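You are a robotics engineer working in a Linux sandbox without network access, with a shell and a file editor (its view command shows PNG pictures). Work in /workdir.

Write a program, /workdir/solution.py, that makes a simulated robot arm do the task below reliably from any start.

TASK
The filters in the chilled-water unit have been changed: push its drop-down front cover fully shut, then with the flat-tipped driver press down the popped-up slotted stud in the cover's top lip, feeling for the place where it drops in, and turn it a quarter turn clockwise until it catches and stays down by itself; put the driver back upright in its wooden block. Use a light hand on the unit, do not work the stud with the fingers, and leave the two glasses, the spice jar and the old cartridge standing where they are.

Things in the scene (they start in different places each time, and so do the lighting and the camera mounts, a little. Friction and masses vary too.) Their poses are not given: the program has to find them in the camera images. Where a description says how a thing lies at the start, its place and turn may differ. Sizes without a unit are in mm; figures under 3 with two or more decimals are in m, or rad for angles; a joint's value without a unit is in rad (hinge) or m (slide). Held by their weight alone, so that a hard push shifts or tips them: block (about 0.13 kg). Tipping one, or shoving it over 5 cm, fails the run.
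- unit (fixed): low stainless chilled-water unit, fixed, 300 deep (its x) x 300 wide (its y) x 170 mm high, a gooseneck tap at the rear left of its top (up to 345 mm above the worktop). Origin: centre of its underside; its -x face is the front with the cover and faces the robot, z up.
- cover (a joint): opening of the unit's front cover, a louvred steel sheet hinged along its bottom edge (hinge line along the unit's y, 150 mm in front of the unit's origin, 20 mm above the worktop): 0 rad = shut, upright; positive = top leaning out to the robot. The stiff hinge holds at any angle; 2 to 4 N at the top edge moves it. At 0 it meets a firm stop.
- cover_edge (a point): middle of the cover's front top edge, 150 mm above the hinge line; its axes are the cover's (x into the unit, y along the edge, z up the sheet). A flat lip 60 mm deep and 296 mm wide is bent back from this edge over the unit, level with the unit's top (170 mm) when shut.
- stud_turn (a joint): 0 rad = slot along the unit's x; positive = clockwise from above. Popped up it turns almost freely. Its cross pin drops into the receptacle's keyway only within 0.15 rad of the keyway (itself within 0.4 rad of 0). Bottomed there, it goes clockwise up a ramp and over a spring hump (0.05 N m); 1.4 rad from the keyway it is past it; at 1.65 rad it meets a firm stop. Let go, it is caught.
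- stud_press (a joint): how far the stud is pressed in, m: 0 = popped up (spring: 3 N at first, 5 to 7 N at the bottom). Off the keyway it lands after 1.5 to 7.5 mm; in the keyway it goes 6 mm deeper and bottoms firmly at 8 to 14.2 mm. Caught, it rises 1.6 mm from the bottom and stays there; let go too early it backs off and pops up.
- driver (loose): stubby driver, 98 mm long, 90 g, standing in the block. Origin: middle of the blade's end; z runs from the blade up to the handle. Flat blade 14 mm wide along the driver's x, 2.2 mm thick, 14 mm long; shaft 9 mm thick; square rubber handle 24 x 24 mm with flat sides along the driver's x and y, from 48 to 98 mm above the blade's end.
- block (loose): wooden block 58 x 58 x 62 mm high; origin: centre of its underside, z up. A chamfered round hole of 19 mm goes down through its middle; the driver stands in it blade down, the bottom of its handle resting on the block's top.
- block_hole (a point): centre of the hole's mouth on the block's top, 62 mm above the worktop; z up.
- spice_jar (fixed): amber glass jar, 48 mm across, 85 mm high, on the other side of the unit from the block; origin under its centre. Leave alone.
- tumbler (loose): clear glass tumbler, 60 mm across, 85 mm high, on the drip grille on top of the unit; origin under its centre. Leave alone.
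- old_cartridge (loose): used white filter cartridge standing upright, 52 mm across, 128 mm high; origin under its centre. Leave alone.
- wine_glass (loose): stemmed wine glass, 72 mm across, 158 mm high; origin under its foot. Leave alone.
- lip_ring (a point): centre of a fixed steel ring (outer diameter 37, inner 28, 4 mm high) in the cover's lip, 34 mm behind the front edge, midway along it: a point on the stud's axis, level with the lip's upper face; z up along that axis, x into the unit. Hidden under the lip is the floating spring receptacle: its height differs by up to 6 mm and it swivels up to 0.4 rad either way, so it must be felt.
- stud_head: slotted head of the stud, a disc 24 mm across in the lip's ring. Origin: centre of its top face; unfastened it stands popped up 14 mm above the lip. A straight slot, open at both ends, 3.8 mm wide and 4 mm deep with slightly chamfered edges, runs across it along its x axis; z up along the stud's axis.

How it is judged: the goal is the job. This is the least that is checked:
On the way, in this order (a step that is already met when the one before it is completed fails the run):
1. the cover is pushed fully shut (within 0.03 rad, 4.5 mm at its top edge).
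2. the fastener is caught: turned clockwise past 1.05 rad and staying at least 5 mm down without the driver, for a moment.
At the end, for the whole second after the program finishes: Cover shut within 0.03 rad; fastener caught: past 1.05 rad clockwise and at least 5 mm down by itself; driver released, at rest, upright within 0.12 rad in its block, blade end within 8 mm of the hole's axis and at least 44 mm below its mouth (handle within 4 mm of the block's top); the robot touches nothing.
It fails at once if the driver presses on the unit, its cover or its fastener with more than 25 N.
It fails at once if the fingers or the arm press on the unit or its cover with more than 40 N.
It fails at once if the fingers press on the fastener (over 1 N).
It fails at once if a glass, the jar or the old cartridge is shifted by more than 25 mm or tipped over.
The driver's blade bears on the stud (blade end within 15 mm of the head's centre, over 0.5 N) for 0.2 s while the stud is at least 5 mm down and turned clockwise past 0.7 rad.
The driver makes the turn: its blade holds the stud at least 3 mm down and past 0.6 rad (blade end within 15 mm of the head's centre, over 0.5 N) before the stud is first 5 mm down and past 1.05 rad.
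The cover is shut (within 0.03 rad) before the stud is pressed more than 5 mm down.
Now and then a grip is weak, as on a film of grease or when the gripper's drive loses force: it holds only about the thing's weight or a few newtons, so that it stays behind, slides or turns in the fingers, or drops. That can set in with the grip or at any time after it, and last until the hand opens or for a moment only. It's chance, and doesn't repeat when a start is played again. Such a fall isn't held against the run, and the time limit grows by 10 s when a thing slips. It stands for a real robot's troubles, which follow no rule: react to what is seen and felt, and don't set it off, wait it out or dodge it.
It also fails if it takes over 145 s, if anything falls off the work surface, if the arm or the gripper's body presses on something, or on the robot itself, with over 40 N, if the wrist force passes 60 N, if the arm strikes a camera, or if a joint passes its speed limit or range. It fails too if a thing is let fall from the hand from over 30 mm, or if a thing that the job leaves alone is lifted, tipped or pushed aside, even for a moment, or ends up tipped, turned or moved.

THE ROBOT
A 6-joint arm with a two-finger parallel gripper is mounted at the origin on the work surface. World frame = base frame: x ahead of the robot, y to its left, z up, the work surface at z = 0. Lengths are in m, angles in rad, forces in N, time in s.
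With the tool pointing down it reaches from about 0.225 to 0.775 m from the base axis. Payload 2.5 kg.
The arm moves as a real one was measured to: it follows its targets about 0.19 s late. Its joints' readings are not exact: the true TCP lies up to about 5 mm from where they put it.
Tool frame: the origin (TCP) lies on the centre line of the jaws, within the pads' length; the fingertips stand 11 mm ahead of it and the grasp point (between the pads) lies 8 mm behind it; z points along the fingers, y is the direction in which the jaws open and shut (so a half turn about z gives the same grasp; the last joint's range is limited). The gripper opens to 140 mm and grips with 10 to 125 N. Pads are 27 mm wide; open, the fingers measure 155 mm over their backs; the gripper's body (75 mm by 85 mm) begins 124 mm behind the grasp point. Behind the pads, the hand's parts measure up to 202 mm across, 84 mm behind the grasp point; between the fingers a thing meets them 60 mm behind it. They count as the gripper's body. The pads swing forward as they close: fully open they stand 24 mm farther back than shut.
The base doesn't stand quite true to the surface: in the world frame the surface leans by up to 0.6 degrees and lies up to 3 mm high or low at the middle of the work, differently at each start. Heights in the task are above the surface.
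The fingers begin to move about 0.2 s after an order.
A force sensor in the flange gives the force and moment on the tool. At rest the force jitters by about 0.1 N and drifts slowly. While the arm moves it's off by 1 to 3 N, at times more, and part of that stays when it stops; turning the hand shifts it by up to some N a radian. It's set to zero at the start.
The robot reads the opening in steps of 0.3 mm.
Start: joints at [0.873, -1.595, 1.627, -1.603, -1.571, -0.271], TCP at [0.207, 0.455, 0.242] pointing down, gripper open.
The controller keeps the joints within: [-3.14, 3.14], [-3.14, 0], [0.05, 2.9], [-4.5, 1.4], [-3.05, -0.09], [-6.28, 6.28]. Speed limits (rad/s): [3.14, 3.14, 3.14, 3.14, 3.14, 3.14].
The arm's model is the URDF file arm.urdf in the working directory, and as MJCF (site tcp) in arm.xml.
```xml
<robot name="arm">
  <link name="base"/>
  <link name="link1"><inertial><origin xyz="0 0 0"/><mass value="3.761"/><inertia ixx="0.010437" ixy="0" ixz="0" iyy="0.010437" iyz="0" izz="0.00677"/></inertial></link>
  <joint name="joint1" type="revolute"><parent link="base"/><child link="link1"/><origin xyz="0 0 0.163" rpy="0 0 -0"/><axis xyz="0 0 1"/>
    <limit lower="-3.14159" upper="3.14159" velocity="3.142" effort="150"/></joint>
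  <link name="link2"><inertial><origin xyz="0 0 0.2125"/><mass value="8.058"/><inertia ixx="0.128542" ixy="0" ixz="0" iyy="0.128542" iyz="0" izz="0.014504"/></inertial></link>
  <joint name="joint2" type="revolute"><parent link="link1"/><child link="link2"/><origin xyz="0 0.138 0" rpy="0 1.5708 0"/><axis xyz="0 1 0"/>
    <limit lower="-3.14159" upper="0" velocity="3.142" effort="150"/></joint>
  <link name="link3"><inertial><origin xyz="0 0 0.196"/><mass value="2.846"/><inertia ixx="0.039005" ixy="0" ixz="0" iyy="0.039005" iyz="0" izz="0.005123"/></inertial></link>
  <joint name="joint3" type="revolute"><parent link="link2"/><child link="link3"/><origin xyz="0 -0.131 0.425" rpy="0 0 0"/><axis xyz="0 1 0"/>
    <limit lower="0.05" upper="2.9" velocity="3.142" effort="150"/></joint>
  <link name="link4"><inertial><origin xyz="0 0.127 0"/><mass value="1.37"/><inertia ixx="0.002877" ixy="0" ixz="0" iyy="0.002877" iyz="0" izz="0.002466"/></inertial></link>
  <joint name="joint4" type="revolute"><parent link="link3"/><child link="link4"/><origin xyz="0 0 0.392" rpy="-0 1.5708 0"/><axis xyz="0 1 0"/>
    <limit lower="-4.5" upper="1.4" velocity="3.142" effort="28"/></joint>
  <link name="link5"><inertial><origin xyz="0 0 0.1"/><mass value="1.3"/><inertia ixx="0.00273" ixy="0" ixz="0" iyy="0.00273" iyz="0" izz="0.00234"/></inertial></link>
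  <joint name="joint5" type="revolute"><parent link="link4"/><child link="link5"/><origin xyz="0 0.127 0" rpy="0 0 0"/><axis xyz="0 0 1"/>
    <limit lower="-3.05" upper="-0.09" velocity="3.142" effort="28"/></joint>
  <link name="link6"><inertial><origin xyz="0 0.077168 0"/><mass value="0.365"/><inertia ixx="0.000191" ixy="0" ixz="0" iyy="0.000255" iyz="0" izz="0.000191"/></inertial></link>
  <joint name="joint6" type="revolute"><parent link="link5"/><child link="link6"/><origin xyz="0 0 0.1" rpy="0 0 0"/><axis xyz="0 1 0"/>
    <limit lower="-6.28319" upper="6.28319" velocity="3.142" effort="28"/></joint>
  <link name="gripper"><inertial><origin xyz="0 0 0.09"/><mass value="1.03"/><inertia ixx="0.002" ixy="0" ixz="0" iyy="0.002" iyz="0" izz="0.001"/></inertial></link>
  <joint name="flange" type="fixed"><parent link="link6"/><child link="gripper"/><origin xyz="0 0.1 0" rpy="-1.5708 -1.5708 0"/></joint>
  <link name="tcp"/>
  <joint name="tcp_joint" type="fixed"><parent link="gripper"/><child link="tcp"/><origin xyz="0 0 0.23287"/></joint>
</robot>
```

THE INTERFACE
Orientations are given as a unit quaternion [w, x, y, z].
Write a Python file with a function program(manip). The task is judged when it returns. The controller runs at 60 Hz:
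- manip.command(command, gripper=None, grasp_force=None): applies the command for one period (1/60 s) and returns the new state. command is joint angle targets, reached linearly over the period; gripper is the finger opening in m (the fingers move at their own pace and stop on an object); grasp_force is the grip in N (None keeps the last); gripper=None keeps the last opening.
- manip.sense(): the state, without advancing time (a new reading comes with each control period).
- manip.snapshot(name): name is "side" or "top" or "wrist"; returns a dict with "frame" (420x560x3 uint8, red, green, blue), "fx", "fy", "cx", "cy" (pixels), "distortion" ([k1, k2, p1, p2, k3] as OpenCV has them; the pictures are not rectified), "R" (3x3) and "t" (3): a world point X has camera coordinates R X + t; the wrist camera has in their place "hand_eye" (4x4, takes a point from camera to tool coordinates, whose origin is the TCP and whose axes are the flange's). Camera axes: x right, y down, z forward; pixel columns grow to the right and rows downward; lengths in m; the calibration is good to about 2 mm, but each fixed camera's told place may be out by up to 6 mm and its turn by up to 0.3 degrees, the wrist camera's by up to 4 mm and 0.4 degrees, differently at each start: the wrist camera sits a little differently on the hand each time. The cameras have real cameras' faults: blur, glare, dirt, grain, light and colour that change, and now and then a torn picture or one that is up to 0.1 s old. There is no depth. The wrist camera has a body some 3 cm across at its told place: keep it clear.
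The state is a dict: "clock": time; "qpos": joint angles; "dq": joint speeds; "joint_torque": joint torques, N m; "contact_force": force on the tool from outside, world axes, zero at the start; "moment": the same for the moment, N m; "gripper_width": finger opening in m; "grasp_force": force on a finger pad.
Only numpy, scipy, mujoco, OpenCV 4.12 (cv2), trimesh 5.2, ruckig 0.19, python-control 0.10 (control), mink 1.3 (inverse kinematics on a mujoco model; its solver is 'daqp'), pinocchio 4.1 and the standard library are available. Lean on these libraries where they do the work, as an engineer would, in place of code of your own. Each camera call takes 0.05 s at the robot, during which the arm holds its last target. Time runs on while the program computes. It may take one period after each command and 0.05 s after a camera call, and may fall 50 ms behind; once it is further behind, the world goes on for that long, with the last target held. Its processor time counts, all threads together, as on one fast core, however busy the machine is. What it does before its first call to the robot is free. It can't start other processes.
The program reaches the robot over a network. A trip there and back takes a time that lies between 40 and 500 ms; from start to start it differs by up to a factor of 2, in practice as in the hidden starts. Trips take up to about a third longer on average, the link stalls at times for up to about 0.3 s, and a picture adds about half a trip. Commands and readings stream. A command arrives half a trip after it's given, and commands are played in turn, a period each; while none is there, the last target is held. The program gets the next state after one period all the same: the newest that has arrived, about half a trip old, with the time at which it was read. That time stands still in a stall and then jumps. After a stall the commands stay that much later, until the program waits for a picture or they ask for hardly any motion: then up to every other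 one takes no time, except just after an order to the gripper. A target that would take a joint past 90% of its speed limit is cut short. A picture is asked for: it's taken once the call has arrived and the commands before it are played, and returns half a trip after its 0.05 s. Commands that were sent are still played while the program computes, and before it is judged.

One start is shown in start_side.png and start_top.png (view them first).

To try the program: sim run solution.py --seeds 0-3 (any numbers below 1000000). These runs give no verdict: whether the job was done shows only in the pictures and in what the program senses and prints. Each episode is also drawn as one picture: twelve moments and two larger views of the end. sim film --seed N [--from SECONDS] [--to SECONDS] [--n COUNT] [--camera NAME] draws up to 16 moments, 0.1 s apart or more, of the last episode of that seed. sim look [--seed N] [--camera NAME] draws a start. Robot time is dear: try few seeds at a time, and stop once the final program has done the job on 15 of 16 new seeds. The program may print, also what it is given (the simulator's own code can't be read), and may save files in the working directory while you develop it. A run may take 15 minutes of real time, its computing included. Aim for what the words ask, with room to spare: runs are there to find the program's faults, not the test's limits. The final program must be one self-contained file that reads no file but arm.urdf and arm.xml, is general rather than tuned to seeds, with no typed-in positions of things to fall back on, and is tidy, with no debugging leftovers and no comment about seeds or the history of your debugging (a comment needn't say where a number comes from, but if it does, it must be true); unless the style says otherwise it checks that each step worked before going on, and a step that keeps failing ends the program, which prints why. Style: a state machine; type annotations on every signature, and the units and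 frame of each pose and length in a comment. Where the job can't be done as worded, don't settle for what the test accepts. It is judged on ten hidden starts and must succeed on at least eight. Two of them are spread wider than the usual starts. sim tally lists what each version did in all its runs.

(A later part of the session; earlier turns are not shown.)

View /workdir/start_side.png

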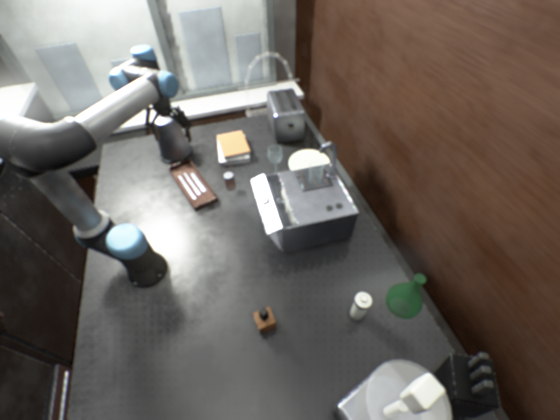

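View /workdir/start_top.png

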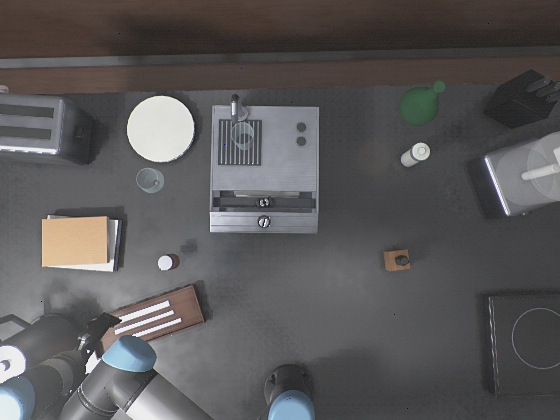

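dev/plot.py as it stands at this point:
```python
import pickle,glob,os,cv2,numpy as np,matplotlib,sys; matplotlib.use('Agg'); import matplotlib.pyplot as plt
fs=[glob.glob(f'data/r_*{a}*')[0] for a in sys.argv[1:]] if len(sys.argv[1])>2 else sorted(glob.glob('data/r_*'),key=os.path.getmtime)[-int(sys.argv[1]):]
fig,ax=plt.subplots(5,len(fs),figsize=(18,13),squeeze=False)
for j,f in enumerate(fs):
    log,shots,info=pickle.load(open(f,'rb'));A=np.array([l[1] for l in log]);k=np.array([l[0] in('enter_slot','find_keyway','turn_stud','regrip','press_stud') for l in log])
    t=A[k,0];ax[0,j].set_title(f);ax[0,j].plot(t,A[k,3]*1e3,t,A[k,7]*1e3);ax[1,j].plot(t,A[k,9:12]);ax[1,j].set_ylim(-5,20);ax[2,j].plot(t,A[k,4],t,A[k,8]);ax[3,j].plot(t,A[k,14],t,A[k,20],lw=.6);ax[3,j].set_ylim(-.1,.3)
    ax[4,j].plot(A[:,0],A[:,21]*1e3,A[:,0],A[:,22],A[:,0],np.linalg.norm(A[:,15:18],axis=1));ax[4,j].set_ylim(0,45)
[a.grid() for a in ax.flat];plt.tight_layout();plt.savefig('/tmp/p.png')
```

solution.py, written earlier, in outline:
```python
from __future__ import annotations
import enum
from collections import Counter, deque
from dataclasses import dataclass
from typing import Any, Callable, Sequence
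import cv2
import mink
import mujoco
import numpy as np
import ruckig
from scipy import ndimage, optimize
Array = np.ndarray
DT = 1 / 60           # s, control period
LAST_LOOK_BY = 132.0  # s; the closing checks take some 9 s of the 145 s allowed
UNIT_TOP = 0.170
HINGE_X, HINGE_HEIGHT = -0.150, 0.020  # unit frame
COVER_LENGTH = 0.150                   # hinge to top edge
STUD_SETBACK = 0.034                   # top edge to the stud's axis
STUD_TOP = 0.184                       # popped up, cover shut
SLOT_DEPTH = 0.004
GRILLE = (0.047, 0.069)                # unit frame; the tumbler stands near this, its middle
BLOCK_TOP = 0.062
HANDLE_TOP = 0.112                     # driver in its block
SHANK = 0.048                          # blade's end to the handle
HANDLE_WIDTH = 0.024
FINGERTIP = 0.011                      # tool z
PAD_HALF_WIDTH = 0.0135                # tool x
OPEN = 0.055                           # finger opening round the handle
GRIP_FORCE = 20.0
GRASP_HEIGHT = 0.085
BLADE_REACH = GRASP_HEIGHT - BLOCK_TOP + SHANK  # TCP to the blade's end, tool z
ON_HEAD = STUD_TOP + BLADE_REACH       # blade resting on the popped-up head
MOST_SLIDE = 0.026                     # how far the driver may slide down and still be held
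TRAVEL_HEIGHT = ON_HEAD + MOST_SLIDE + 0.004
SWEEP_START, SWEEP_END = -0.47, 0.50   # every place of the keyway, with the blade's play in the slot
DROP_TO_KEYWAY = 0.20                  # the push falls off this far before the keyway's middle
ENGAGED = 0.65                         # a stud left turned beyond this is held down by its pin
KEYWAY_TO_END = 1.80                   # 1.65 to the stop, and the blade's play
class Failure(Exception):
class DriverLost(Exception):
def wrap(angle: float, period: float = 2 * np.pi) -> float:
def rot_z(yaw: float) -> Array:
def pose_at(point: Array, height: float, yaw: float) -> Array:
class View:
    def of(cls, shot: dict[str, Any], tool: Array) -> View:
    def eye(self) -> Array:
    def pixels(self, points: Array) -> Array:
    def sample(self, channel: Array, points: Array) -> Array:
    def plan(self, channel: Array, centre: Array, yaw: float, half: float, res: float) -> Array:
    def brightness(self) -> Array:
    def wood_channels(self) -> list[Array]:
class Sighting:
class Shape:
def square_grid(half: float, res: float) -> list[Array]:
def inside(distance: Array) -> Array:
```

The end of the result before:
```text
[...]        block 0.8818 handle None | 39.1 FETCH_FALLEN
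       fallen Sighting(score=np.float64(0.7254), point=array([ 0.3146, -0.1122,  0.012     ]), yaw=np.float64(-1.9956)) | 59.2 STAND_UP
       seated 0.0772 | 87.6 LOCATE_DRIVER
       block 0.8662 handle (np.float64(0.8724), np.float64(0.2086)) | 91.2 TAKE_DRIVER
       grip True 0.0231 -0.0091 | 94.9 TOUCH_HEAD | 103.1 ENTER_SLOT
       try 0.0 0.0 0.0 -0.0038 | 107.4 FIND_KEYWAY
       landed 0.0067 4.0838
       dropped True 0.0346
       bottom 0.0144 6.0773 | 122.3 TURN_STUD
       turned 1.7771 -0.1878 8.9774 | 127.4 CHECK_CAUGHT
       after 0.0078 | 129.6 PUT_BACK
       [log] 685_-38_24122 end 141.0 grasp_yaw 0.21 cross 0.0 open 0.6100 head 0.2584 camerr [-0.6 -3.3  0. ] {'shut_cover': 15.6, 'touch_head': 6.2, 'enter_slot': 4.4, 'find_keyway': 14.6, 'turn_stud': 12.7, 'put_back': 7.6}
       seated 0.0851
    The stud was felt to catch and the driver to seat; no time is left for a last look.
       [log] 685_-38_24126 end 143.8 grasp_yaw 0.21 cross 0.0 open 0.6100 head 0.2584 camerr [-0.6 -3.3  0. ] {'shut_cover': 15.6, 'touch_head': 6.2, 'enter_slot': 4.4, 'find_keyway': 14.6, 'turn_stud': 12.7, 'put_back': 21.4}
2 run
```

```bash
cd /workdir; python dev/plot.py 24109; sim film --seed 26 --from 39 --to 70 --n 12 --camera wrist
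```

View /tmp/p.png

View /workdir/pics/part_7_26.png

```text
picture: /workdir/pics/part_7_26.png
Traceback (most recent call last):
  File "/workdir/dev/plot.py", line 5, in <module>
    log,shots,info=pickle.load(open(f,'rb'));A=np.array([l[1] for l in log]);k=np.array([l[0] in('enter_slot','find_keyway','turn_stud','regrip','press_stud') for l in log])
                   ~~~~~~~~~~~^^^^^^^^^^^^^^
ModuleNotFoundError: No module named 'program'
```

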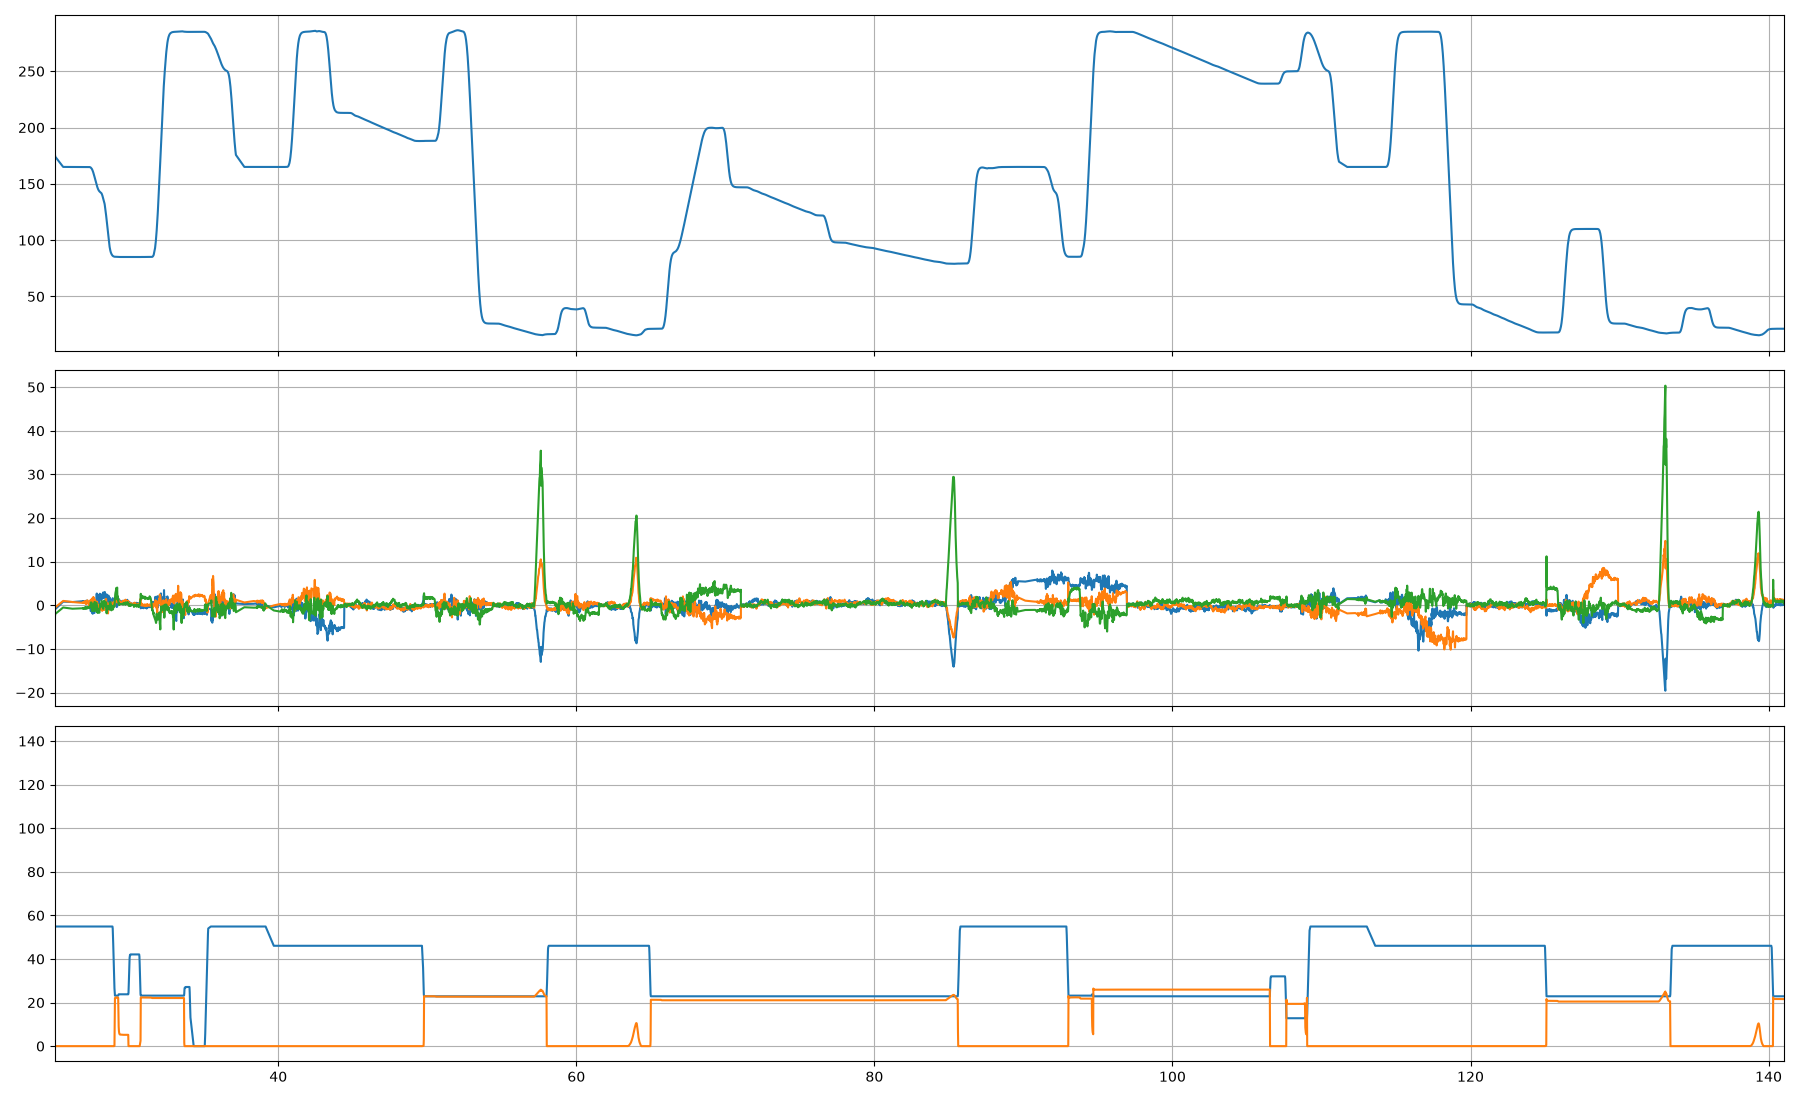

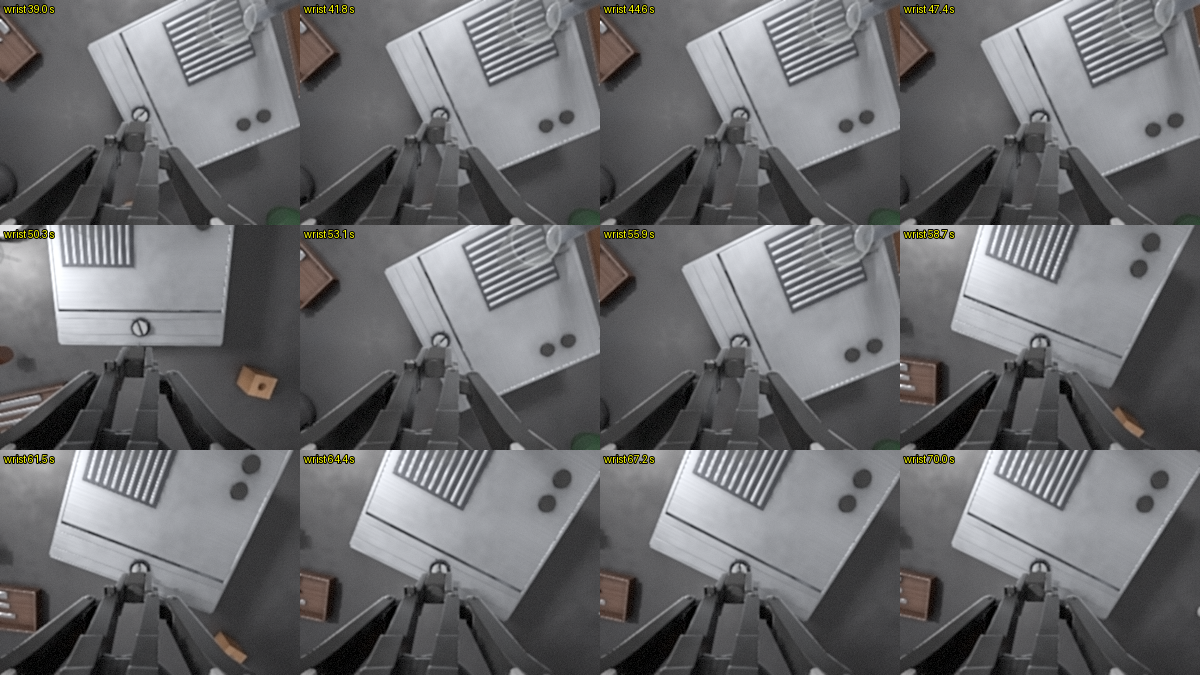

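```bash
cd /workdir; printf 'import sys; sys.path.insert(0,"/workdir")\nfrom solution import *\n' > dev/program.py; sed -i "s/'press_stud')/'press_stud','touch_head','read_slot')/" dev/plot.py; python dev/plot.py 24109
```

View /tmp/p.png

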